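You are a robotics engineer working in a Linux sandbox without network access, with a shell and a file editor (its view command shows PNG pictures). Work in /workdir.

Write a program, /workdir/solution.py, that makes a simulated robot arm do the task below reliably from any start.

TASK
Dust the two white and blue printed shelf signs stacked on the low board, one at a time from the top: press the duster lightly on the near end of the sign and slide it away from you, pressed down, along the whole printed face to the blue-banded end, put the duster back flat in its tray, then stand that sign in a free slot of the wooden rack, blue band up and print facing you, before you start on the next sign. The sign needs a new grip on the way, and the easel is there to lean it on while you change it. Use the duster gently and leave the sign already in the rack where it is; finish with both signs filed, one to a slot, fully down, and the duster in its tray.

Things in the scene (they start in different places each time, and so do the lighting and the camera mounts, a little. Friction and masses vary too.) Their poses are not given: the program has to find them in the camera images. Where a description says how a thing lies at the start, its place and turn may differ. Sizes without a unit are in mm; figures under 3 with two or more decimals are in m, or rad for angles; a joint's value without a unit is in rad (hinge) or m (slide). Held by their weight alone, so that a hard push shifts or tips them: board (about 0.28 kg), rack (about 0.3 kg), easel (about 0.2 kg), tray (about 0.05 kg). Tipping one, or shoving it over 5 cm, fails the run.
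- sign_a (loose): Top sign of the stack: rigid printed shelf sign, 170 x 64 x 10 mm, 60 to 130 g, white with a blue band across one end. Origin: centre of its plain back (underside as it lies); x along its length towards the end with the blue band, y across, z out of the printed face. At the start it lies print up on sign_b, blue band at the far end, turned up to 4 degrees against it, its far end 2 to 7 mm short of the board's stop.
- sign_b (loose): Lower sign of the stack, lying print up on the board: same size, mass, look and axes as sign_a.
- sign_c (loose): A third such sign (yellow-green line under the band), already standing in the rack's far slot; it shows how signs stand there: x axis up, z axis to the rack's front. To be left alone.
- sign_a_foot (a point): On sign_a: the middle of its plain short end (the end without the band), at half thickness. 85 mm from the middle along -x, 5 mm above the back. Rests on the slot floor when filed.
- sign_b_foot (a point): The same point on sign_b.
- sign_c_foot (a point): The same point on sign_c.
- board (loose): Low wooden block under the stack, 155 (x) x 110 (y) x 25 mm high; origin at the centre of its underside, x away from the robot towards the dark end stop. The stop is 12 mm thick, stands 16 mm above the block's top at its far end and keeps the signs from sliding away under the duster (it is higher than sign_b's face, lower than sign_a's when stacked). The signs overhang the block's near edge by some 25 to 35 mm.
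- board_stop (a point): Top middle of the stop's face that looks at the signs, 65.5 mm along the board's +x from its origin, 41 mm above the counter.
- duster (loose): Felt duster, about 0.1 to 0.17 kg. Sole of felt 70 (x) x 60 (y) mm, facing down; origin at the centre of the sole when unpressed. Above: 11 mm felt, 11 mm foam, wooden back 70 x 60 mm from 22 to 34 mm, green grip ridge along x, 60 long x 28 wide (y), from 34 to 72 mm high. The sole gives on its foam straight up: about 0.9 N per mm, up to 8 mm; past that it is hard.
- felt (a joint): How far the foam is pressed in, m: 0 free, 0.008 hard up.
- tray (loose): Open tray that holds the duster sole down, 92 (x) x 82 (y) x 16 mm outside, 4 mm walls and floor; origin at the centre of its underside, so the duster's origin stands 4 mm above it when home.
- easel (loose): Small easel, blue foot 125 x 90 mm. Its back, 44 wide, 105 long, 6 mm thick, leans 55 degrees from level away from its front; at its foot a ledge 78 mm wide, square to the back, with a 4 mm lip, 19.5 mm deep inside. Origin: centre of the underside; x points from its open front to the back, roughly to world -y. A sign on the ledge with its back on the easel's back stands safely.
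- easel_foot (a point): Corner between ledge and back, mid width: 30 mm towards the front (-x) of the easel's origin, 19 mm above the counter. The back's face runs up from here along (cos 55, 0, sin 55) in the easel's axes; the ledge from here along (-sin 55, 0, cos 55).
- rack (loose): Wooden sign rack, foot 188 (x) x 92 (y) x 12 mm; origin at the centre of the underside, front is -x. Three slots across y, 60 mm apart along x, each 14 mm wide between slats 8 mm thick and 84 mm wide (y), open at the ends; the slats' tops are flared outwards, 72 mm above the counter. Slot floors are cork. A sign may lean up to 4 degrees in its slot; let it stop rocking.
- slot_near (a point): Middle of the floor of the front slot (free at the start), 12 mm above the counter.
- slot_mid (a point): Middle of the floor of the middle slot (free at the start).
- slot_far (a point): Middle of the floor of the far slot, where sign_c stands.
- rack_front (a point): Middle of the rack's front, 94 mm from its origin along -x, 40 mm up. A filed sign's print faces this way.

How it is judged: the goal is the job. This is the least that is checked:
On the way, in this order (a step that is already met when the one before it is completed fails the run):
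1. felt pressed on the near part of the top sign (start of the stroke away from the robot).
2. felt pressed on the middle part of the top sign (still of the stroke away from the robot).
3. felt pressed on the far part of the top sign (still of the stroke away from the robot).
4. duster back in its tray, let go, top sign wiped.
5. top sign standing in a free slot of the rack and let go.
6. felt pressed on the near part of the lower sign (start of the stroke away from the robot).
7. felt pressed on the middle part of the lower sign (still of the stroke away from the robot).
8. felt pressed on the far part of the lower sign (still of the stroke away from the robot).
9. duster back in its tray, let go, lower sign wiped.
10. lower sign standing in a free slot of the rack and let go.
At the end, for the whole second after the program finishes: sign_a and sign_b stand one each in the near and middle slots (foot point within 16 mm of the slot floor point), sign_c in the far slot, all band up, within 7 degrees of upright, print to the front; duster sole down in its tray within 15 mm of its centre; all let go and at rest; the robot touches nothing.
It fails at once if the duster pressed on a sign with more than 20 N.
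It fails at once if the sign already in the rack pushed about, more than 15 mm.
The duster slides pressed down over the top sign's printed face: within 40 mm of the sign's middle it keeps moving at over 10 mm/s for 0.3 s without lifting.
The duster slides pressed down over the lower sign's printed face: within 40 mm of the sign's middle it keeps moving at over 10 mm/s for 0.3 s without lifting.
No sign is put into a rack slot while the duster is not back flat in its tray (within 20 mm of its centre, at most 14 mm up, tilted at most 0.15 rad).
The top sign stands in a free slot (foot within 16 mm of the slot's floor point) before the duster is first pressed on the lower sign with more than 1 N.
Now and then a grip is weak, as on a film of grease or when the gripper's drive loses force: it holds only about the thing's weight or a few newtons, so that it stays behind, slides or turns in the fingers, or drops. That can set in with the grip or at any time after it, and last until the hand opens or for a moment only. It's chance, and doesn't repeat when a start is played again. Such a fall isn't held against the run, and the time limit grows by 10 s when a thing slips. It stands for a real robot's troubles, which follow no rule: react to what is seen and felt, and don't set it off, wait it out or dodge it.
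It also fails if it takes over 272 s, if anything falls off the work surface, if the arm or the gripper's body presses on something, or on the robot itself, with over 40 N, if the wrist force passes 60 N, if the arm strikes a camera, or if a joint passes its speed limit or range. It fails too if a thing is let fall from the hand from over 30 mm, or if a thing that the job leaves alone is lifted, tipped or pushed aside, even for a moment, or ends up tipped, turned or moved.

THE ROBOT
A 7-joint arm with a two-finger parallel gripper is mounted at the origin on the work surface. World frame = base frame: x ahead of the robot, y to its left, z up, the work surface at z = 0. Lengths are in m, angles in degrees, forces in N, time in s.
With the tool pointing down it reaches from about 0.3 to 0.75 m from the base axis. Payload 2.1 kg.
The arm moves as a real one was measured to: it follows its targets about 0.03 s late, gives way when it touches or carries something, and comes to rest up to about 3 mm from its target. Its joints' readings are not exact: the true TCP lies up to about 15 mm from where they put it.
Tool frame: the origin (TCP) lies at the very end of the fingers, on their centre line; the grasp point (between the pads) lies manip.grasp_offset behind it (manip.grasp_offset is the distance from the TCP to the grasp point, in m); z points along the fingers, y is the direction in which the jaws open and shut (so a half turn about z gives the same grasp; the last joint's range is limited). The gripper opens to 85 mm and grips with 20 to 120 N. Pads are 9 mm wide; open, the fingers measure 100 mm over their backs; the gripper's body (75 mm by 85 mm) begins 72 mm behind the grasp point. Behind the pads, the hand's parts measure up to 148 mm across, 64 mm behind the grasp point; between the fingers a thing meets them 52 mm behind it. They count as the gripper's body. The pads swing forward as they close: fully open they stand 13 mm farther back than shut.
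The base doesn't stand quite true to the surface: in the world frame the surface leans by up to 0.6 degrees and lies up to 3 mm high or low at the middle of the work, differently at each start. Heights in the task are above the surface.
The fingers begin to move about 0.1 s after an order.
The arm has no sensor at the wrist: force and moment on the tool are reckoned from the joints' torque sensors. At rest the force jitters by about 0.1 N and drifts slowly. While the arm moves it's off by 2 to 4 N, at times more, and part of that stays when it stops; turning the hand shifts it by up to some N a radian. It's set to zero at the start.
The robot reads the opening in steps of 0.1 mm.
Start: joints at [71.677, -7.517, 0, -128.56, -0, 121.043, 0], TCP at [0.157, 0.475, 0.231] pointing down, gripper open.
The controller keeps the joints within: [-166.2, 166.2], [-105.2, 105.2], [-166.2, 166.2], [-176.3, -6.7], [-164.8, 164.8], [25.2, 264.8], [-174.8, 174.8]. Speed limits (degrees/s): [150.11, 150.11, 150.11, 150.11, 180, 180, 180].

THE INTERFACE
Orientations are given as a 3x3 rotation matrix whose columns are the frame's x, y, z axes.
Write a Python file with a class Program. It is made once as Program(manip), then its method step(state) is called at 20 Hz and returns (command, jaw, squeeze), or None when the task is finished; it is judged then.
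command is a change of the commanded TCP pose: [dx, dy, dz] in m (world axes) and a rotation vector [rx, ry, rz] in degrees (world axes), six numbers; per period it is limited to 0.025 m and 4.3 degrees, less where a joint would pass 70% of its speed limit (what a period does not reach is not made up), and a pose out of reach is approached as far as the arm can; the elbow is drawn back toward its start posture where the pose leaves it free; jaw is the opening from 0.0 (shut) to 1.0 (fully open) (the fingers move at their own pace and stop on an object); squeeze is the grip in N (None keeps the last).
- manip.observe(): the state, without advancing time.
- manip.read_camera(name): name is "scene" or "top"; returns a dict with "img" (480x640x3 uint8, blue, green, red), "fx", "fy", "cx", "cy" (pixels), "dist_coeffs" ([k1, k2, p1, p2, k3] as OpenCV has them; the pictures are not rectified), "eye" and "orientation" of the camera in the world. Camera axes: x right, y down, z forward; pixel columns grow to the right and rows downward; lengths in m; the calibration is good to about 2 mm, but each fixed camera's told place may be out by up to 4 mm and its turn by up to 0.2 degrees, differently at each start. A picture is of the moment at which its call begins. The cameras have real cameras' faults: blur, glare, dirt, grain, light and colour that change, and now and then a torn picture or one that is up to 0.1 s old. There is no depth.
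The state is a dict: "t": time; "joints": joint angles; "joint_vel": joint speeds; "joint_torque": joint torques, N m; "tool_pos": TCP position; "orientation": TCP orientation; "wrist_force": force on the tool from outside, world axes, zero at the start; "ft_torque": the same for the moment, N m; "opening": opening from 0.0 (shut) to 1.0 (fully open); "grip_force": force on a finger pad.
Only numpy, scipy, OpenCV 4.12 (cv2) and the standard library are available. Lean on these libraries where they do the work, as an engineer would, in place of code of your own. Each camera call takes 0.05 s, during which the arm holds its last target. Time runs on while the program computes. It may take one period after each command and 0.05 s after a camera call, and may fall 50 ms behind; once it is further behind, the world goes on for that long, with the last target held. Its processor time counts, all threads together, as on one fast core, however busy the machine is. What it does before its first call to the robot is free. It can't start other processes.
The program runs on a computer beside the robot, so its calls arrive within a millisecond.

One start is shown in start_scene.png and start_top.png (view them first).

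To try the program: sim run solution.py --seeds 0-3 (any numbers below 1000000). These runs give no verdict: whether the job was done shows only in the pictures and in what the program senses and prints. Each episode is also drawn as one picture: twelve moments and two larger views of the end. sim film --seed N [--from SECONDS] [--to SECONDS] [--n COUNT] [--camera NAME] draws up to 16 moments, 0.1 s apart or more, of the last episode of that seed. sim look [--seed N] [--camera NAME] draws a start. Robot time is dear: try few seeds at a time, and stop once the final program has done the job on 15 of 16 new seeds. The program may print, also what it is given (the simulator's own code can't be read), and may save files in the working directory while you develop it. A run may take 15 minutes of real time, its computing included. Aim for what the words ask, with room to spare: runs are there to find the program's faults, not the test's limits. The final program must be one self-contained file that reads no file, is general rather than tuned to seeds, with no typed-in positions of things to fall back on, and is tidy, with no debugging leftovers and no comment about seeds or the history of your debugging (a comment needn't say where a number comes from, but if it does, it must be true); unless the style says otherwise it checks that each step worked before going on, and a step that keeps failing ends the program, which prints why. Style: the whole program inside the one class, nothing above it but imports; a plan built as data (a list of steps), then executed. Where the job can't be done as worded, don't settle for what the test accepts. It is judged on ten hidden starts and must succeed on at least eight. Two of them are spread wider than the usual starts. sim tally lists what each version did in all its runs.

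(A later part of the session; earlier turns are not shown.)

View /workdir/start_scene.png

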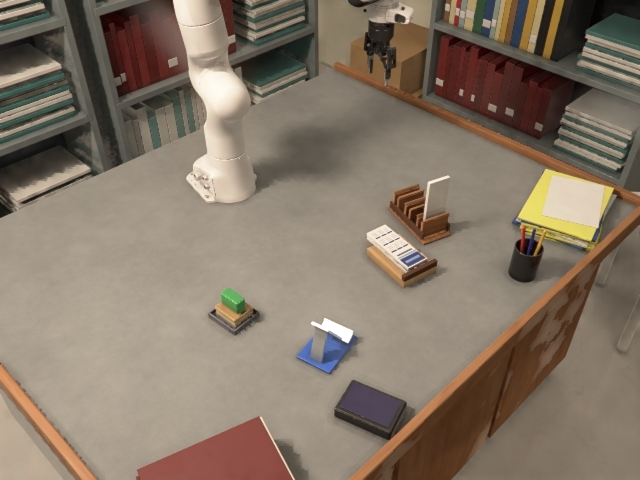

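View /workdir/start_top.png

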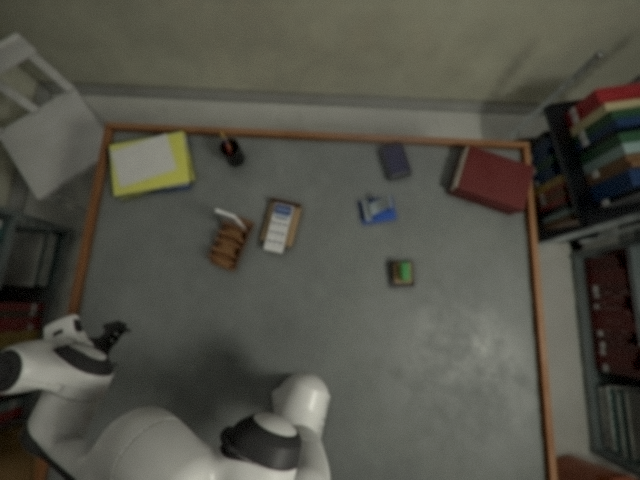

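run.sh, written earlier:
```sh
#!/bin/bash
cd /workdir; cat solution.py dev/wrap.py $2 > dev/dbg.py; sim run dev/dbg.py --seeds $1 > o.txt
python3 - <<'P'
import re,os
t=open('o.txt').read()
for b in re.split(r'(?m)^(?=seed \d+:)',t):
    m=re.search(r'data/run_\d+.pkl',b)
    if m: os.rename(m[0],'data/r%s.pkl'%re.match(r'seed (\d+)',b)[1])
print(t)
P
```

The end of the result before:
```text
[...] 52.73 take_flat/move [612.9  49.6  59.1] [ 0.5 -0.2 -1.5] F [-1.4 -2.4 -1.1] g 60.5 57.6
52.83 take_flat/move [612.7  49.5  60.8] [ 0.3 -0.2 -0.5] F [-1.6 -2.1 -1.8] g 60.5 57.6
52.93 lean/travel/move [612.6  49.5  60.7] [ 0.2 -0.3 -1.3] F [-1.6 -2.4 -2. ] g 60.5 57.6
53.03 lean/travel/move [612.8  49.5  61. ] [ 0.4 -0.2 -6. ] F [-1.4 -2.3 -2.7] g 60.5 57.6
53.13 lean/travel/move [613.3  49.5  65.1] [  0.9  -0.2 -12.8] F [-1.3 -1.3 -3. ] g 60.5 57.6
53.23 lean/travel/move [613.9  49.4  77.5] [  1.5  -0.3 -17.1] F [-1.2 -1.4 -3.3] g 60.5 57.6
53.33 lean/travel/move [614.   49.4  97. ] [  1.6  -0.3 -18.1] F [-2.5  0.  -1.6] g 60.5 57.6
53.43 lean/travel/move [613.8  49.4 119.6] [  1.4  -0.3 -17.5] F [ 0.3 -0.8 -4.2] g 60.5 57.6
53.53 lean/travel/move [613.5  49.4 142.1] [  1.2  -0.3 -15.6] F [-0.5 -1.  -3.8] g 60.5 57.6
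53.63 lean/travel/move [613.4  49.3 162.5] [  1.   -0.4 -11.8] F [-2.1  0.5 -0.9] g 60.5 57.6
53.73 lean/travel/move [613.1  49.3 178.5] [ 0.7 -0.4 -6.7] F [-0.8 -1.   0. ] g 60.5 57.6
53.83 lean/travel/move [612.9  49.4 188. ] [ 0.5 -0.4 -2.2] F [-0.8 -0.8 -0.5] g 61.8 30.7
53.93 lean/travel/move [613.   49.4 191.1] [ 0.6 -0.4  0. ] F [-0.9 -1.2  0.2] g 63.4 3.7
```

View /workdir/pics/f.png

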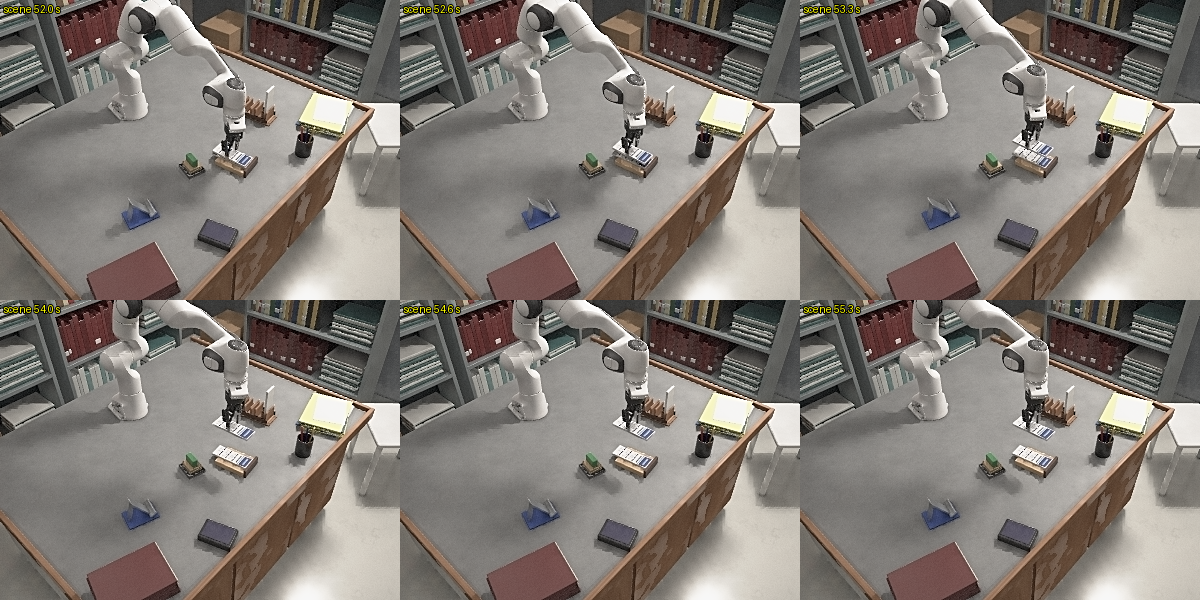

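```bash
cd /workdir; PYTHONPATH=dev python3 - <<'E'
from ed import *
edit('SQUEEZE = 50','SQUEEZE = 35','self.gap() > self.held_width - 0.005','self.gap() > 0.5 * self.held_width',
'from scipy.spatial','from scipy.ndimage import gaussian_filter1d\nfrom scipy.spatial')
section('    def move(','    def steady','''    def move(self, goal, speed=0.3, lifts=(0, 0)):
        """Move that starts and stops softly, raised on the way by the lifts; gives up if it runs into something."""
        at, length, turn = self.between(self.raised(self.aim, -lifts[0]), goal)
        length = np.hypot(length, np.abs(np.diff(lifts)).sum())
        seconds = max(1.875 * length / speed, 1.875 * turn / 70, np.sqrt(length / 0.11), 0.3)
        for s in np.linspace(0, 1, int(seconds / self.PERIOD) + 2)[1:]:
            share = s ** 3 * (10 - 15 * s + 6 * s * s)
            yield from self.send(self.raised(at(share), np.interp(share, np.linspace(0, 1, len(lifts)), lifts)))
            self.require(np.linalg.norm(self.state["wrist_force"]) < 18, "the hand ran into something")

    def skyline(self, points, margin, without):
        """Height of the tallest thing within about the margin of each point."""
        def cells(xyz):
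            return tuple(np.moveaxis(np.clip((xyz[..., :2] + 1) / 0.005, 0, 399).astype(int), -1, 0))

        heights = np.zeros((400, 400))
        for name in self.things.keys() - {without}:
            for _, place, half in self.models[name]:
                grid = np.meshgrid(*[np.linspace(-h, h, int(h / 0.004) + 2) for h in half], [1])
                solid = np.reshape(grid, (4, -1)).T @ (self.things[name] @ place).T
                np.maximum.at(heights, cells(solid), solid[:, 2])
        width = 2 * round(margin / 0.005) + 1
        return cv2.dilate(heights, cv2.getStructuringElement(cv2.MORPH_ELLIPSE, (width, width)))[cells(points)]

    def travel(self, goal):
        """Go to the goal, no higher than it takes for the hand and its load to clear the things on the way."""
        at, length, turn = self.between(self.aim, goal)
        boxes = self.corners(self.hand_model(self.gap()) + self.hand_model(self.jaw * self.STROKE), np.eye(4))
        if self.held:
            load = self.corners(self.models[self.held], self.in_hand)
            boxes = np.vstack([boxes, *np.linspace(load, np.roll(load, 4, axis=1), 7)])
        shares = np.linspace(0, 1, 41)
        path = np.array([at(share) for share in shares])
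        swept = boxes.reshape(-1, 3) @ path[:, :3, :3].transpose(0, 2, 1) + path[:, None, :3, 3]
        needs = (self.skyline(swept, 0.02, self.held) + 0.018 - swept[..., 2]).max(1)
        apart = np.maximum(np.abs(shares - shares[:, None]) - 0.075, 0) * max(length, turn / 500)
        lifts = gaussian_filter1d(np.maximum((needs - apart).max(1), 0), 2.5, mode="nearest")
        if lifts[0] > 0.001:
            yield from self.move(self.raised(self.aim, lifts[0]))
        yield from self.move(goal, 0.4, lifts)
        if lifts[-1] > 1e-4:
            yield from self.move(goal)

''')
E
dev/run.sh 2; python3 dev/show.py 2 45 999
```

View /workdir/pics/show.png

```text
seed 2: ran (102.67 s, 2.87 s of it while the program computed)
  peaks (forces smoothed over 0.04 s; joint_speed as a share of its limit): {'wrist_N': 7.52, 'joint_speed': 0.6}
  printed:
      0.0 s  survey the counter
      0.1 s  calibrate at the rack
      9.3 s  calibrate at the board
     13.9 s  calibrate at the easel
     18.8 s  calibrate at the tray
     22.8 s  take the duster
     28.3 s  dust sign_a
     37.0 s  put the duster back
     43.0 s  pick up sign_a
     48.0 s  lean sign_a on the easel
     56.1 s  take sign_a by its top
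     64.3 s  file sign_a
     75.6 s  take the duster
     82.4 s  dust sign_b
     91.0 s  put the duster back
     97.0 s  pick up sign_b
    Stopping: could not pick up sign_b: the fingers caught on something
    data/run_1799218731234287018.pkl
seed 2 drawn, picture: /workdir/pics/film_21_2.png
1 run

45.1 take_flat    sight [-0.  -0.6] -> [-0.  -0.5]
45.1 take_flat  fit sign_a [ 0.1 -1.4  0. ] [0.  0.  1.1] 0.06s
47.3 take_flat grasp sign_a 61.3 39.9 [-0.5 -0.8 -1.1] [   1.3   27.5    2.2 -112.5   -1.4  140.1   -0.1]
52.4 lean    sight [-0.5  0.3] -> [-0.1  0. ]
52.4 lean  fit sign_a [-1.   0.1 -0.3] [0.  0.1 0. ] 0.06s
60.5 take_top    sight [0.2 1.8] -> [-0.1  0.4]
60.5 take_top  fit easel [0.2 0.5 0. ] [ 0.   0.  -0.1] 0.07s
60.5 take_top  fit sign_a [-0.4  2.6  1.8] [-0.  2. -0.] 0.07s
63.1 take_top grasp sign_a 8.6 36.8 [-1.8 -1.3 -0.6] [-66.3  47.4  16.2 -69.8  24.9 102.  -39.3]
69.7 file    sight [ 0.3 -0.5] -> [ 0.1 -0.3]
69.7 file  fit sign_a [-0.2  1.1 -0.3] [ 0.  -0.5  0.6] 0.05s
75.6 file    sight [ 0.1 -0.5] -> [ 0.1 -0.4]
75.6 file  fit sign_a [-0.6  0.  -0.8] [-0.  -1.1 -0.2] 0.05s
79.6 take_duster    sight [-0.1  0.2] -> [-0.1  0.1]
79.6 take_duster  fit duster [ 0.5 -0.3  0. ] [-0.   0.  -0.3] 0.05s
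79.6 take_duster  fit tray [0.2 0.  0. ] [ 0.  0. -0.] 0.05s
81.7 take_duster grasp duster 26.7 36.9 [-1.3 -1.  -0.7] [  -7.5   15.2   -4.7 -131.3    3.   146.7    3. ]
84.5 dust    sight [-0.   0.3] -> [-0.   0.3]
84.5 dust  fit sign_b [-3.1  2.6  0. ] [0.  0.  0.7] 0.08s
84.5 dust  fit duster [-0.4 -0.2 -0.2] [ 0.  0. -0.] 0.08s
93.5 return_duster    sight [-0.1  0.2] -> [-0.1  0.1]
93.5 return_duster  fit tray [-0.  0.  0.] [ 0.  0. -0.] 0.06s
93.5 return_duster  fit duster [ 0.  -0.1 -0.1] [ 0.  -1.5  0. ] 0.06s
97.0 return_duster    sight [-0.1 -0. ] -> [-0.1 -0. ]
97.0 return_duster  fit duster [ 0.7  0.4 -0. ] [-0.   0.  -0.2] 0.05s
97.0 return_duster  fit tray [-0.3  0.1  0. ] [0. 0. 0.] 0.05s
99.1 take_flat    sight [-0.1 -0.6] -> [-0.1 -0.6]
99.1 take_flat  fit sign_b [ 0.1 -0.1  0. ] [0.  0.  0.4] 0.06s
```

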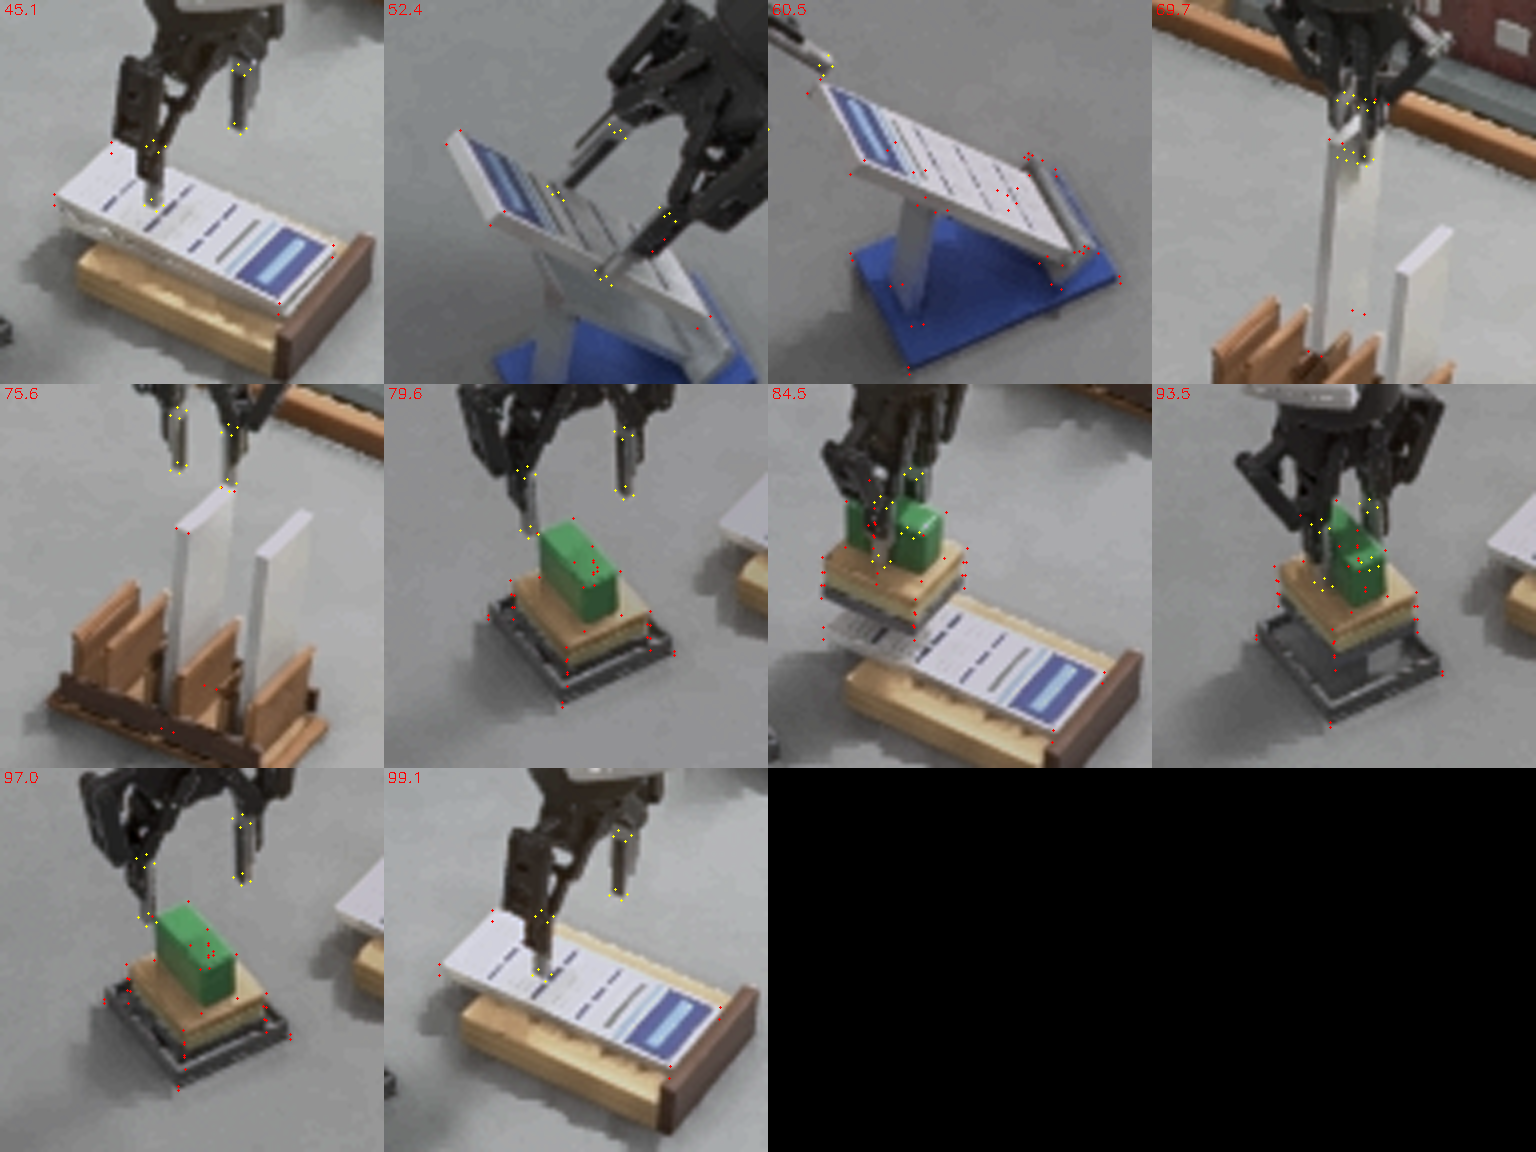

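```bash
cd /workdir; python3 dev/lg.py 2 46.9 47.4 1; python3 dev/lg.py 2 100.6 103 1;python3 dev/lg.py 2 53.6 55.6 2; python3 dev/lg.py 2 62.5 63.6 2; python3 dev/lg.py 2 70.6 74.8 3
```

```text
46.91 at/grasp/grasp/fingers [612.3  49.5  31.4] [ 0.  -0.2  0.1] F [-0.1 -0.8 -0.2] g 85.0 0.0
46.96 at/grasp/grasp/fingers [612.3  49.6  31.4] [ 0.  -0.2  0.1] F [-0.1 -0.9 -0.4] g 79.1 0.0
47.01 at/grasp/grasp/fingers [612.3  49.5  31.4] [ 0.  -0.2  0.1] F [ 0.1 -0.8 -0.4] g 71.6 0.0
47.06 at/grasp/grasp/fingers [612.3  49.5  31.4] [ 0.  -0.2  0.1] F [ 0.  -0.8 -0.3] g 64.2 0.0
47.11 at/grasp/grasp/fingers [613.   49.6  32.9] [ 0.7 -0.1  1.6] F [-0.7 -1.  -0.9] g 61.3 39.9
47.16 at/grasp/grasp/fingers [613.2  49.7  33.3] [ 0.9 -0.1  2. ] F [-0.7 -1.4 -1.6] g 61.3 39.9
47.21 at/grasp/grasp/fingers [612.5  49.6  32.4] [ 0.2 -0.1  1.2] F [-1.1 -0.8 -2. ] g 61.3 39.9
47.26 take_flat/move [612.2  49.6  32. ] [-0.1 -0.2  0.7] F [-0.5 -0.8 -1.1] g 61.3 39.9
47.31 take_flat/move [612.2  49.6  32. ] [-0.1 -0.2  0.2] F [-0.7 -0.7 -0.1] g 61.3 40.1
47.36 take_flat/move [612.2  49.6  32. ] [-0.1 -0.2 -1. ] F [-1.  -0.9 -0. ] g 61.3 40.1
100.62 rasp/grasp/settle/wait [614.   48.6  21.5] [-0.9 -0.4  0.2] F [-1.  -1.1 -0.2] g 85.0 0.0
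100.67 rasp/grasp/settle/wait [614.1  48.6  21.5] [-0.8 -0.4  0.3] F [-0.8 -1.2  0.1] g 85.0 0.0
100.72 rasp/grasp/settle/wait [614.1  48.6  21.5] [-0.8 -0.4  0.3] F [-1.1 -1.1  0.1] g 85.0 0.0
100.77 lat/grasp/grasp/settle [614.1  48.6  21.5] [-0.8 -0.4  0.2] F [-1.1 -1.2  0. ] g 85.0 0.0
100.82 lat/grasp/grasp/settle [614.1  48.6  21.5] [-0.7 -0.4  0.2] F [-1.1 -1.2 -0.1] g 85.0 0.0
100.87 lat/grasp/grasp/settle [614.3  48.7  21.5] [-0.6 -0.3  0.3] F [-1.2 -1.1 -0.2] g 85.0 0.0
100.92 lat/grasp/grasp/settle [614.5  48.8  21.6] [-0.3 -0.2  0.4] F [-1.1 -1.2 -0.1] g 85.0 0.0
100.97 at/grasp/grasp/fingers [614.7  48.9  21.6] [-0.2 -0.1  0.4] F [-1.  -1.2 -0.2] g 85.0 0.0
101.02 at/grasp/grasp/fingers [614.7  48.9  21.6] [-0.1 -0.1  0.4] F [-0.9 -1.2 -0.1] g 85.0 0.0
101.07 at/grasp/grasp/fingers [614.8  48.9  21.6] [-0.1 -0.1  0.4] F [-1.1 -1.3 -0.1] g 85.0 0.0
101.12 at/grasp/grasp/fingers [614.8  48.9  21.6] [-0.1 -0.1  0.4] F [-0.9 -1.2 -0.3] g 79.1 0.0
101.17 at/grasp/grasp/fingers [614.7  48.9  21.6] [-0.1 -0.1  0.4] F [-1.  -1.3 -0.2] g 71.6 0.0
101.22 at/grasp/grasp/fingers [614.7  48.9  21.6] [-0.1 -0.2  0.4] F [-1.1 -1.2 -0.6] g 64.2 0.0
101.27 at/grasp/grasp/fingers [615.5  49.   23. ] [ 0.6 -0.1  1.8] F [-1.1 -1.3 -0.3] g 61.2 40.1
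101.32 at/grasp/grasp/fingers [615.5  49.   23.2] [ 0.7 -0.   1.9] F [-0.6 -1.5 -1.2] g 61.2 40.0
101.37  [615.   49.   22.2] [ 0.1 -0.1  1. ] F [-4.3 -1.7 16.7] g 61.2 42.1
53.60 lean/settle/wait [ 533.9 -443.9   99.8] [ 0.   0.4 -0.2] F [-1.9  1.7 -3. ] g 61.3 40.0
53.70 lean/feel [ 534.  -444.1   99.4] [-0.1 -0.5  0.7] F [-2.3  1.5 -2.4] g 61.3 40.0
53.80 lean/feel [ 534.2 -443.4   98.4] [-0.1 -0.5  1. ] F [-1.6  2.1 -2.3] g 61.3 40.0
53.90 lean/feel [ 534.5 -442.2   97.4] [-0.1  0.1  1.3] F [-2.   1.5 -2.1] g 61.3 40.0
54.00 lean/feel [ 534.7 -441.2   96.5] [-0.1  0.3  1.6] F [-1.8  1.2 -1.7] g 61.3 40.0
54.10 lean/feel [ 534.7 -440.6   95.1] [-0.4  0.2  1.5] F [-2.1  0.9 -1.5] g 61.3 40.0
54.20 lean/feel [ 534.7 -439.9   93.6] [-0.6  0.1  1.2] F [-2.4  0.6 -1.5] g 61.3 40.0
54.30 lean/feel [ 535.  -439.1   92.3] [-0.5  0.2  1.3] F [-2.6  0.9 -1.3] g 61.3 40.0
54.40 lean/feel [ 535.3 -438.4   91.2] [-0.5  0.3  1.4] F [-1.9  0.4 -1.3] g 61.3 40.0
54.50 lean/feel [ 535.5 -437.7   89.9] [-0.5  0.2  1.4] F [-1.9  0.6 -1.4] g 61.3 40.0
54.60 lean/release/wait [ 535.7 -437.    88.6] [-0.4  0.5  0.7] F [-1.7 -0.4 -1.6] g 61.3 40.0
54.70 lean/release/wait [ 535.9 -436.6   87.8] [-0.3  1.  -0.1] F [-2.   0.1 -1.7] g 61.3 40.0
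54.80 lean/release/fingers [ 536.  -436.9   88.1] [-0.1  0.6  0.2] F [-2.4  0.2 -1.2] g 61.3 40.0
54.90 lean/release/fingers [ 536.1 -437.3   88.1] [-0.1  0.2  0.2] F [-2.2  0.4 -0.4] g 67.3 0.0
55.00 lean/release/fingers [ 536.3 -437.6   88.7] [ 0.1 -0.1  0.8] F [-2.5  0.1 -0. ] g 82.1 0.0
55.10 lean/release/fingers [ 536.5 -437.4   88.5] [0.3 0.1 0.6] F [-2.8  0.1 -0.4] g 85.0 0.0
55.20 lean/release/move [ 536.4 -437.5   88.3] [0.2 0.  0.4] F [-2.6  0.1 -0. ] g 85.0 0.0
55.30 lean/release/move [ 536.4 -437.5   88.3] [-0.2 -1.4 -0.6] F [-3.   0.2 -0.2] g 85.0 0.0
55.40 lean/release/move [ 537.1 -436.3   89.2] [-0.9 -4.3 -2.8] F [-2.6  0.  -0.3] g 85.0 0.0
55.50 lean/release/move [ 539.  -432.4   92.1] [-1.2 -7.2 -4.9] F [-2.6 -1.  -1.1] g 85.0 0.0
55.60 lean/release/move [ 542.4 -425.6   98.4] [-0.7 -9.  -5. ] F [-1.5 -0.  -1.4] g 85.0 0.0
62.52 top/grasp/grasp/settle [ 530.4 -466.9  138.3] [-0.5  0.1  0.2] F [-1.5 -1.  -0.4] g 40.0 0.0
62.62 op/grasp/grasp/fingers [ 530.7 -466.9  137.9] [-0.2  0.1 -0.1] F [-1.9 -1.5 -0.5] g 40.0 0.0
62.73 op/grasp/grasp/fingers [ 530.7 -466.9  137.8] [-0.2  0.1 -0.2] F [-1.9 -1.5 -0.4] g 34.0 0.0
62.83 op/grasp/grasp/fingers [ 530.8 -466.9  137.9] [-0.1  0.1 -0.1] F [-2.  -1.6 -0.5] g 19.2 0.0
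62.92 op/grasp/grasp/fingers [ 530.9 -467.   137.9] [-0.  -0.  -0.1] F [-1.3 -2.3 -1.4] g 8.6 36.7
63.02 op/grasp/grasp/fingers [ 530.8 -467.2  137.8] [-0.1 -0.2 -0.3] F [-1.9 -1.3 -0.9] g 8.6 36.8
63.12 take_top/move [ 530.8 -467.2  137.7] [ 0.   0.1 -0.8] F [-1.9 -1.5 -0.3] g 8.6 36.8
63.23 take_top/move [ 530.8 -467.3  137.8] [ 0.4  1.2 -3.4] F [-1.8 -0.9 -1.3] g 8.6 36.7
63.33 take_top/move [ 531.1 -468.7  139.4] [ 1.4  1.9 -6.5] F [-0.7 -0.7 -2.6] g 8.6 36.7
63.42 take_top/move [ 530.7 -471.1  144.7] [ 1.7  1.8 -6.3] F [-0.2 -1.8 -2. ] g 8.6 36.7
63.52 take_top/move [ 529.5 -473.7  151.3] [ 1.1  1.  -3.5] F [-0.3 -2.6 -1.2] g 8.6 36.7
70.64 file/feel [492.4 396.3 220.7] [-0.6 -1.3  3.4] F [ 0.5 -1.  -0.1] g 8.6 36.7
70.79 file/feel [492.2 396.5 216.5] [-0.8 -1.1  3. ] F [ 0.3 -1.1  0.8] g 8.6 36.7
70.94 file/feel [492.2 396.6 212.7] [-0.8 -1.   2.8] F [ 0.4 -0.6  1.3] g 8.6 36.7
71.09 file/feel [492.2 396.4 209.2] [-0.8 -1.2  3.1] F [ 1.2 -1.2 -0.5] g 8.6 36.7
71.24 file/feel [492.2 396.5 205.3] [-0.9 -1.1  2.9] F [ 0.3 -0.3 -0.2] g 8.6 36.7
71.39 file/feel [492.2 396.5 201.6] [-0.8 -1.1  3. ] F [-0.5  0.1 -0.2] g 8.6 36.7
71.54 file/feel [492.2 396.5 197.9] [-0.8 -1.1  3. ] F [ 0.2  0.4 -0.2] g 8.6 36.7
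71.69 file/feel [492.2 396.5 194.1] [-0.8 -1.1  3. ] F [-0.5  0.7  0.4] g 8.6 36.7
71.84 file/feel [492.2 396.5 190.4] [-0.9 -1.1  3. ] F [-0.3 -0.4  0.2] g 8.6 36.7
71.99 file/feel [492.2 396.5 186.7] [-0.9 -1.1  3. ] F [-0.  -0.   0.3] g 8.6 36.7
72.14 file/feel [492.1 396.5 183. ] [-0.9 -1.1  3. ] F [0.5 0.2 1.4] g 8.6 36.7
72.29 file/feel [492.1 396.5 179.2] [-0.9 -1.   3. ] F [0.7 0.9 2.4] g 8.6 36.7
72.44 file/feel [492.1 396.5 175.5] [-0.9 -1.1  3. ] F [0.6 1.3 1.7] g 8.6 36.7
72.59 file/feel [492.1 396.6 171.8] [-0.9 -1.   3.1] F [ 0.7  1.8 -0. ] g 8.6 36.7
72.74 file/feel [492.1 396.6 168. ] [-0.9 -1.   3.1] F [0.5 1.2 0.4] g 8.6 36.7
72.89 file/feel [492.1 396.6 164.3] [-0.9 -1.   3.1] F [0.3 0.8 0.7] g 8.6 36.7
73.04 file/feel [492.1 396.6 160.6] [-0.9 -1.   3. ] F [0.3 0.7 1.7] g 8.6 36.7
73.19 file/feel [492.1 396.6 156.9] [-0.9 -1.   3.1] F [0.8 0.4 0.8] g 8.6 36.7
73.34 file/feel [492.5 397.2 154.8] [-0.6 -0.4  1. ] F [-0.5  0.3  4.5] g 8.6 37.2
73.49 file/release/wait [492.6 397.1 154.9] [-0.4 -0.5  1.1] F [-0.6  0.1  1.9] g 8.6 36.9
73.64 file/release/fingers [492.6 397.2 154.9] [-0.4 -0.4  1.1] F [-0.9  0.2  2. ] g 8.6 37.0
73.79 file/release/fingers [492.7 397.  154.8] [-0.3 -0.6  1. ] F [-0.4  0.5  0.7] g 29.4 0.0
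73.94 file/release/fingers [492.7 397.  154.7] [-0.3 -0.6  0.9] F [-0.4  0.6  1. ] g 32.0 0.0
74.09 file/release/move [492.7 397.  154.7] [-0.3 -0.2 -0.9] F [-0.4  0.6  1.1] g 32.0 0.0
74.24 file/release/move [493.7 396.7 157.8] [ 0.4  1.1 -6.9] F [-0.1  1.2 -0.1] g 32.0 0.0
74.39 file/release/move [494.3 394.3 171.3] [ 0.4  1.6 -9.1] F [ 1.4 -0.1  0.4] g 32.0 0.0
74.54 file/release/move [494.6 391.  190.1] [ 0.2  1.4 -7.1] F [-1.1 -0.1 -0.4] g 32.0 0.0
74.69 file/release/move [494.8 388.1 205.4] [ 0.1  0.7 -3.5] F [-0.4  0.3  0.3] g 32.0 0.0
```

```bash
cd /workdir; sed -i 's/np.linalg.norm(self.state\["wrist_force"\])/self.load()/' solution.py; PYTHONPATH=dev python3 - <<'E'
from ed import *
edit('''        self.state = state
''','''        self.state = state
        self.forces = self.forces[-2:] + [state["wrist_force"]]
''','''        self.sightings = []
''','''        self.sightings = []
        self.forces = []
''','''    def gap(self):''','''    def force(self):
        """Wrist force without single spikes."""
        return np.median(self.forces, 0)

    def load(self):
        return np.linalg.norm(self.force())

    def gap(self):''')
E
time dev/run.sh 0,8,9,13 | grep -v " s  "; for s in 0 8 9 13; do echo == $s; python3 dev/show.py $s | cut -c1-110 | grep -v "tray"; done
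```

```text
seed 0: ran (88.03 s, 2.68 s of it while the program computed)
  peaks (forces smoothed over 0.04 s; joint_speed as a share of its limit): {'wrist_N': 14.24, 'joint_speed': 0.71}
  printed:
    Stopping: could not dust sign_b: met too much resistance
    data/run_1799218850726305696.pkl
seed 8: ran (128.08 s, 3.38 s of it while the program computed)
  peaks (forces smoothed over 0.04 s; joint_speed as a share of its limit): {'wrist_N': 8.17, 'joint_speed': 0.71}
  printed:
    data/run_1799218860013731452.pkl
seed 9: ran (132.45 s, 3.2 s of it while the program computed)
  peaks (forces smoothed over 0.04 s; joint_speed as a share of its limit): {'wrist_N': 7.25, 'joint_speed': 0.71}
  printed:
    data/run_1799218866327164126.pkl
seed 13: ran (132.17 s, 3.22 s of it while the program computed)
  peaks (forces smoothed over 0.04 s; joint_speed as a share of its limit): {'wrist_N': 8.16, 'joint_speed': 0.72}
  printed:
    data/run_1799218873382087095.pkl
seed 0 drawn, picture: /workdir/pics/film_25_0.png
seed 8 drawn, picture: /workdir/pics/film_25_8.png
seed 9 drawn, picture: /workdir/pics/film_25_9.png
seed 13 drawn, picture: /workdir/pics/film_25_13.png
4 run

== 0
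6.5 calibrate_at    sight [-0.2 -3.5] -> [-0. -0.]
8.4 calibrate_at    sight [-14.] -> [-0.1]
11.1 calibrate_at    sight [-0.5  0.7] -> [-0.1  0.1]
12.8 calibrate_at    sight [0.7] -> [0.1]
16.5 calibrate_at    sight [-1.9 -0.3] -> [-0.1 -0. ]
18.1 calibrate_at    sight [-0.1] -> [-0.]
21.4 calibrate_at    sight [-0.4  0.5] -> [-0.2  0.3]
23.1 calibrate_at    sight [0.6] -> [0.2]
26.3 take_duster    sight [-0.4  0.6] -> [-0.1  0.3]
26.3 take_duster  fit duster [-0.1 -0.4  0. ] [0.  0.  0.1] 0.06s
28.8 take_duster grasp duster 26.7 36.9 [ 3.4 -2.2  0.3] [-23.7  34.2   1.6 -98.9  -0.9 133.4 -24.8]
32.1 dust    sight [ 0.  -0.3] -> [ 0.  -0.2]
32.1 dust  fit sign_a [0.8 1.5 0. ] [ 0.   0.  -0.1] 0.12s
32.1 dust  fit duster [-0.5  0.1  0. ] [ 0.  -1.4  0. ] 0.12s
41.4 return_duster    sight [-0.2  0.8] -> [-0.1  0.5]
41.4 return_duster  fit duster [-0.2 -0.5 -0.4] [-0.   0.9 -0. ] 0.07s
45.3 return_duster    sight [-0.1  0.3] -> [-0.1  0.2]
45.3 return_duster  fit duster [ 0.1 -1.1  0. ] [ 0.   0.  -0.1] 0.06s
47.8 take_flat    sight [ 0.1 -0.8] -> [ 0.1 -0.6]
47.8 take_flat  fit sign_a [-0.1  0.6  0. ] [ 0.   0.  -0.2] 0.08s
50.3 take_flat grasp sign_a 61.3 39.8 [ 3.6 -4.7 -0.1] [   6.7   30.     1.1 -107.7   -0.6  138.    29.5]
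54.2 lean    sight [-0.2 -0.3] -> [-0.1 -0.2]
54.2 lean  fit sign_a [ 1.6 -0.1 -0.2] [0.  0.1 0. ] 0.04s
62.8 take_top    sight [0.2 0.5] -> [0.1 0.2]
62.8 take_top  fit easel [-1.8 -0.6  0. ] [0.  0.  0.6] 0.06s
62.8 take_top  fit sign_a [-0.   0.7  1. ] [ 0.  -1.1 -0. ] 0.06s
65.2 take_top grasp sign_a 8.4 36.2 [ 2.7 -3.4  1.7] [ -45.8   20.9    2.7 -106.2   21.    99.5  -57.8]
70.3 file    sight [ 0.2 -0.6] -> [ 0.1 -0.3]
70.3 file  fit sign_a [-1.3 -3.   0.5] [-0.   0.3 -0.1] 0.06s
76.2 file    sight [ 0.1 -0.4] -> [ 0.  -0.2]
76.2 file  fit sign_a [0.5 0.4 1.1] [-0.  -0.   0.2] 0.06s
79.7 take_duster    sight [-0.2  0.1] -> [-0.1  0.1]
79.7 take_duster  fit duster [ 0.1 -0.5  0. ] [-0.  -0.  -0.2] 0.07s
82.0 take_duster grasp duster 26.6 37.3 [ 1.8 -2.5  1. ] [-18.8  34.3  -4.  -98.6   2.9 132.7 -28.9]
85.2 dust    sight [0.1 0.3] -> [0.1 0.2]
85.2 dust  fit sign_b [-5.3  0.5  0. ] [ 0.  0. -3.] 0.11s
85.2 dust  fit duster [ 2.8 -0.1 -0.1] [-0.  -0.1 -0. ] 0.11s
== 8
6.0 calibrate_at    sight [-0.   2.6] -> [0. 0.]
8.2 calibrate_at    sight [2.3] -> [0.]
11.8 calibrate_at    sight [ 2.6 -0.5] -> [ 0.3 -0.1]
13.4 calibrate_at    sight [-0.4] -> [-0.]
16.7 calibrate_at    sight [ 1.5 -0.1] -> [0.1 0. ]
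18.1 calibrate_at    sight [-1.6] -> [-0.1]
20.9 calibrate_at    sight [0.1 0.1] -> [0.1 0.1]
22.5 calibrate_at    sight [-0.1] -> [-0.]
25.4 take_duster    sight [ 0.2 -0.1] -> [ 0.1 -0.1]
25.4 take_duster  fit duster [ 0.1 -0.3  0. ] [0.  0.  0.1] 0.06s
27.9 take_duster grasp duster 26.7 36.9 [-0.1  6.4  0.1] [ -10.6   22.5    0.7 -119.2   -0.8  142.4   10.5]
30.8 dust    sight [ 0.1 -0.3] -> [ 0.1 -0.2]
30.8 dust  fit sign_a [0.2 1.3 0. ] [ 0.   0.  -0.7] 0.12s
30.8 dust  fit duster [-0.5  0.1  0. ] [0.  0.3 0. ] 0.12s
39.6 return_duster    sight [ 0.  -0.2] -> [ 0.  -0.1]
39.6 return_duster  fit duster [ 1.1 -0.2 -0.1] [ 0.  -0.7 -0. ] 0.07s
43.1 return_duster    sight [ 0.2 -0.1] -> [ 0.1 -0.1]
43.1 return_duster  fit duster [-0.3 -0.3  0. ] [0.  0.  0.9] 0.06s
45.5 take_flat    sight [ 0.1 -0.2] -> [ 0.  -0.1]
45.5 take_flat  fit sign_a [ 0.2 -0.9  0. ] [0.  0.  0.3] 0.09s
47.6 take_flat grasp sign_a 61.3 39.9 [0.5 6.4 0.1] [   7.    18.7    2.3 -127.6   -1.7  146.9   13.4]
51.6 lean    sight [ 0.6 -0.4] -> [ 0.1 -0.1]
51.6 lean  fit sign_a [0.2 0.  0.3] [-0. -0. -0.] 0.04s
60.5 take_top    sight [ 0.3 -0.3] -> [ 0.1 -0.1]
60.5 take_top  fit easel [-0.2 -0.1  0. ] [ 0.   0.  -0.1] 0.06s
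60.5 take_top  fit sign_a [-0.1  2.2 -0.5] [-0.  -0.6  0. ] 0.06s
63.7 take_top grasp sign_a 8.7 35.2 [-1.   4.7  0.1] [-63.   49.7  24.6 -73.7  32.4 107.3 -67.2]
69.5 file    sight [-0.6  0. ] -> [-0.4 -0. ]
69.5 file  fit sign_a [-0.4 -2.8  0.5] [0.  0.5 1.4] 0.06s
73.5 file    sight [-0.4 -0.3] -> [-0.3 -0.2]
73.5 file  fit sign_a [-0.9 -3.4  3.1] [-0.   0.5 -0.2] 0.06s
77.5 take_duster    sight [0.2 0.1] -> [0.2 0.1]
77.5 take_duster  fit duster [-0.1  0.2  0. ] [ 0.  -0.  -0.2] 0.06s
80.0 take_duster grasp duster 26.7 37.0 [-2.   5.  -0.6] [  -7.2   22.8   -2.6 -118.6    1.5  141.4    8.4]
82.9 dust    sight [ 0.1 -0.1] -> [ 0.1 -0.1]
82.9 dust  fit sign_b [ 1.9 -1.   0. ] [ 0.   0.  -1.6] 0.10s
82.9 dust  fit duster [-0.4  0.1  0. ] [ 0.   0.1 -0. ] 0.10s
91.9 return_duster    sight [-0.1  0. ] -> [-0.1  0. ]
91.9 return_duster  fit duster [ 1.1 -0.3 -0.2] [-0.  -0.7  0. ] 0.07s
95.5 return_duster    sight [0.1 0.1] -> [0.1 0.1]
95.5 return_duster  fit duster [-0.4 -0.7 -0. ] [-0.   0.   0.7] 0.06s
97.8 take_flat    sight [ 0.1 -0.1] -> [ 0.1 -0.1]
97.8 take_flat  fit sign_b [ 0.2 -0.6  0. ] [0.  0.  0.2] 0.07s
100.1 take_flat grasp sign_b 61.3 41.0 [-2.2  4.2  9.6] [   7.    20.5    2.2 -126.6   -1.5  147.3   11.6]
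104.5 lean    sight [ 0.1 -0. ] -> [ 0. -0.]
104.5 lean  fit sign_b [ 1.2 -0.1 -0. ] [-0.  -0.4 -0. ] 0.04s
113.3 take_top    sight [ 0.1 -0.3] -> [ 0.1 -0.2]
113.3 take_top  fit easel [ 0.8 -0.1  0. ] [0.  0.  0.1] 0.06s
113.3 take_top  fit sign_b [-0.1  2.6 -1.2] [-0.   0.6  0. ] 0.06s
116.5 take_top grasp sign_b 8.7 35.4 [-1.8  5.  -0.6] [-62.8  51.1  24.6 -71.7  32.3 105.8 -66. ]
122.3 file    sight [-0.2 -0.1] -> [-0.1 -0.1]
122.3 file  fit sign_b [-1.3 -2.1  0.2] [-0.   0.3  0.3] 0.06s
126.5 file    sight [-0.3 -0.4] -> [-0.2 -0.4]
126.5 file  fit sign_b [-3.4 -2.7 -0.9] [-0.   5.2  0. ] 0.05s
== 9
6.4 calibrate_at    sight [-0.4 -2.1] -> [-0. -0.]
8.7 calibrate_at    sight [-6.] -> [-0.]
11.6 calibrate_at    sight [0.2 0.1] -> [0. 0.]
13.1 calibrate_at    sight [-0.1] -> [-0.]
15.5 calibrate_at    sight [0.  0.2] -> [0. 0.]
17.1 calibrate_at    sight [-0.5] -> [-0.1]
19.4 calibrate_at    sight [ 0.1 -0.3] -> [ 0.1 -0.1]
20.9 calibrate_at    sight [-0.7] -> [-0.1]
23.6 take_duster    sight [ 0.2 -0.1] -> [ 0.1 -0.1]
23.6 take_duster  fit duster [-0.2 -0.1  0. ] [ 0.   0.  -0.3] 0.06s
25.8 take_duster grasp duster 26.7 36.5 [-3.7 -1.8 -0.1] [ -29.7   13.6   -1.4 -133.5    0.1  147.3  -23. ]
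29.1 dust    sight [ 0.2 -0.1] -> [ 0.1 -0.1]
29.1 dust  fit sign_a [2.5 1.  0. ] [ 0.   0.  -1.7] 0.10s
29.1 dust  fit duster [-1.3 -0.  -0.1] [-0.   0.3 -0. ] 0.10s
38.4 return_duster    sight [-0.  0.] -> [-0.  0.]
38.4 return_duster  fit duster [ 0.5 -0.1 -0.1] [ 0.  -1.2 -0. ] 0.07s
42.0 return_duster    sight [ 0.1 -0.1] -> [ 0.  -0.1]
42.0 return_duster  fit duster [ 1.2 -0.2  0. ] [-0.   0.  -0.7] 0.06s
44.8 take_flat    sight [ 0.1 -0.4] -> [ 0.1 -0.3]
44.8 take_flat  fit sign_a [-2.2 -0.9  0. ] [0.  0.  1.9] 0.07s
46.8 take_flat grasp sign_a 61.3 39.9 [-2.2 -2.2 -2.2] [   4.2   25.     3.2 -117.2   -2.8  142.1   18.2]
51.0 lean    sight [ 0.3 -0. ] -> [0.1 0. ]
51.0 lean  fit sign_a [-0.   0.  -0.3] [ 0.  -0.3  0. ] 0.05s
59.4 take_top    sight [0.2 0.8] -> [-0.   0.3]
59.4 take_top  fit easel [-0.2 -0.   0. ] [ 0.   0.  -0.2] 0.07s
59.4 take_top  fit sign_a [-0.1  1.7  0.7] [-0.  -1.4  0. ] 0.07s
62.1 take_top grasp sign_a 8.6 36.6 [-3.2 -2.8 -1. ] [-55.8  43.4  20.7 -80.7  33.7 117.3 -54.9]
68.1 file    sight [ 0.2 -0.3] -> [ 0.1 -0.1]
68.1 file  fit sign_a [-0.3 -1.   0.7] [-0.   0.4 -1.3] 0.05s
74.5 file    sight [ 0.1 -0.1] -> [ 0.1 -0.1]
74.5 file  fit sign_a [-1.8 -1.3  1.6] [-0.   0.9 -0.2] 0.04s
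78.8 take_duster    sight [ 0.1 -0. ] -> [ 0.1 -0. ]
78.8 take_duster  fit duster [ 0.5 -0.1 -0. ] [0.  0.  0.1] 0.05s
81.4 take_duster grasp duster 26.7 36.2 [-3.5  0.6  0.8] [ -26.4   13.5   -4.5 -133.7    1.5  147.4  -24.6]
84.7 dust    sight [ 0. -0.] -> [ 0. -0.]
84.7 dust  fit sign_b [-4.5  4.1  0. ] [0.  0.  3.3] 0.09s
84.7 dust  fit duster [-0.8 -0.2 -0.2] [-0.  -0.4  0. ] 0.09s
94.0 return_duster    sight [ 0. -0.] -> [ 0. -0.]
94.0 return_duster  fit duster [ 0.4 -0.1 -0.1] [ 0. -1.  0.] 0.08s
97.6 return_duster    sight [ 0.1 -0.1] -> [ 0.1 -0.1]
97.6 return_duster  fit duster [0.8 0.  0. ] [ 0.   0.  -0.2] 0.06s
100.4 take_flat    sight [-0.  -0.3] -> [-0.  -0.3]
100.4 take_flat  fit sign_b [ 3.8 -1.2  0. ] [0.  0.  1.9] 0.06s
103.0 take_flat grasp sign_b 61.2 40.1 [-3.9 -1.3  0.7] [   4.7   26.2    2.5 -117.    -2.4  143.3   15.4]
107.5 lean    sight [0.1 0.1] -> [0.1 0. ]
107.5 lean  fit sign_b [ 1.  -0.  -0.7] [ 0.  -0.7 -0. ] 0.05s
116.1 take_top    sight [-0.   0.4] -> [-0.   0.2]
116.1 take_top  fit easel [1.6 0.3 0. ] [0.  0.  0.1] 0.07s
116.1 take_top  fit sign_b [-0.   0.9  0.7] [-0.   1.4 -0. ] 0.08s
118.7 take_top grasp sign_b 8.6 36.7 [-3.3 -2.3 -3. ] [-56.4  45.6  20.8 -77.9  33.9 114.4 -54. ]
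124.7 file    sight [ 0.2 -0. ] -> [ 0.1 -0. ]
124.7 file  fit sign_b [ 0.1 -0.4  0.5] [-0.   0.6 -1.1] 0.04s
130.8 file    sight [ 0.  -0.2] -> [ 0.  -0.1]
130.8 file  fit sign_b [-1.3 -0.4 -0.3] [-0.   1.  -0.5] 0.04s
== 13
6.7 calibrate_at    sight [-0.3  0. ] -> [-0. -0.]
8.9 calibrate_at    sight [-4.1] -> [-0.]
11.7 calibrate_at    sight [ 0.4 -0.2] -> [ 0.1 -0. ]
13.3 calibrate_at    sight [0.3] -> [0.]
15.6 calibrate_at    sight [0.4 0.2] -> [0.1 0.1]
17.2 calibrate_at    sight [-0.] -> [-0.]
20.7 calibrate_at    sight [0.5 0.1] -> [0.1 0. ]
22.3 calibrate_at    sight [-0.6] -> [-0.1]
25.3 take_duster    sight [0.1 0.3] -> [0.  0.1]
25.3 take_duster  fit duster [-0.3 -0.   0. ] [ 0.   0.  -0.2] 0.06s
27.4 take_duster grasp duster 26.7 37.0 [3.7 2.6 1.8] [ -33.8   19.3    0.7 -124.4   -0.5  143.9    1.8]
30.6 dust    sight [-0.1 -0.2] -> [-0.1 -0.1]
30.6 dust  fit sign_a [0.2 1.5 0. ] [ 0.   0.  -1.3] 0.10s
30.6 dust  fit duster [-1.5 -0.3 -0.2] [-0.   0.6  0. ] 0.10s
39.8 return_duster    sight [0.  0.1] -> [0.  0.1]
39.8 return_duster  fit duster [ 1.3  0.3 -0. ] [-0.  -1.3 -0. ] 0.06s
43.4 return_duster    sight [0.  0.1] -> [0.  0.1]
43.4 return_duster  fit duster [0.7 0.5 0. ] [-0.  -0.  -0.3] 0.06s
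46.1 take_flat    sight [-0.2 -0.2] -> [-0.1 -0.2]
46.1 take_flat  fit sign_a [ 0.  -1.4  0. ] [0.  0.  1.3] 0.08s
48.5 take_flat grasp sign_a 61.2 40.0 [4.1 0.5 0.4] [  -4.8   15.8    3.4 -132.1   -1.8  148.4    8.8]
52.7 lean    sight [-0.  -0.3] -> [-0.1 -0.1]
52.7 lean  fit sign_a [2.  0.  0.9] [-0.   0.5  0. ] 0.03s
61.5 take_top    sight [0.3 0.3] -> [0. 0.]
61.5 take_top  fit easel [-0.6  0.1  0. ] [ 0.   0.  -0.2] 0.06s
61.5 take_top  fit sign_a [-0.   3.3  0.6] [ 0.  -0.3  0. ] 0.06s
64.7 take_top grasp sign_a 8.9 36.4 [0.7 0.7 2.3] [-70.1  49.2  37.9 -86.4  33.6 116.9 -72.7]
70.7 file    sight [-0.6  0.1] -> [-0.2 -0. ]
70.7 file  fit sign_a [ 0.4 -0.5  0.5] [0.  0.6 0. ] 0.06s
74.9 file    sight [-0.1  0. ] -> [-0.1  0. ]
74.9 file  fit sign_a [-2.7 -0.4 -3.1] [-0.   4.5 -0.4] 0.06s
79.8 take_duster    sight [0.1 0.1] -> [0.  0.1]
79.8 take_duster  fit duster [0. 0. 0.] [ 0. -0. -0.] 0.06s
82.3 take_duster grasp duster 26.7 37.0 [4.2 1.6 0.8] [ -30.1   19.1   -2.9 -124.7    1.6  143.8    0.3]
85.5 dust    sight [ 0.1 -0.1] -> [ 0.1 -0.1]
85.5 dust  fit sign_b [-2.1  1.3  0. ] [ 0.   0.  -0.6] 0.10s
85.5 dust  fit duster [-1.  -0.3 -0.3] [0.  0.2 0. ] 0.10s
95.1 return_duster    sight [0.  0.1] -> [0.  0.1]
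95.1 return_duster  fit duster [ 1.5  0.3 -0. ] [-0.  -1.7  0. ] 0.07s
98.6 return_duster    sight [0.  0.1] -> [0.  0.1]
98.6 return_duster  fit duster [ 0.3  0.5 -0. ] [-0.  -0.  -0.2] 0.06s
101.3 take_flat    sight [-0.  -0.2] -> [-0.  -0.2]
101.3 take_flat  fit sign_b [-0.1 -0.4  0. ] [0.  0.  0.5] 0.06s
103.8 take_flat grasp sign_b 61.2 39.9 [ 4.4  2.8 -0.1] [  -4.8   17.4    3.1 -131.7   -1.7  149.3   11. ]
108.1 lean    sight [-0.2 -0.1] -> [-0.1 -0.1]
108.1 lean  fit sign_b [ 1.7 -0.1  0.5] [0.  0.4 0. ] 0.03s
117.5 take_top    sight [-0.  0.] -> [-0.  0.]
117.5 take_top  fit easel [-0.3  0.3  0. ] [ 0.   0.  -0.1] 0.06s
117.5 take_top  fit sign_b [0.  2.2 0.7] [ 0.  -0.2 -0. ] 0.06s
120.6 take_top grasp sign_b 8.9 36.8 [ 1.6 -0.6  1.1] [-70.1  49.1  37.8 -86.6  33.9 116.8 -72.6]
126.7 file    sight [-0.4  0.1] -> [-0.3  0. ]
126.7 file  fit sign_b [-0.2 -0.1  0.3] [0.  0.6 0. ] 0.06s
130.6 file    sight [ 0.  -0.1] -> [ 0.  -0.1]
130.6 file  fit sign_b [-2.2 -0.2 -2.3] [-0.   5.  -0.4] 0.05s

real	2m6.041s
user	0m0.051s
sys	0m0.008s
```

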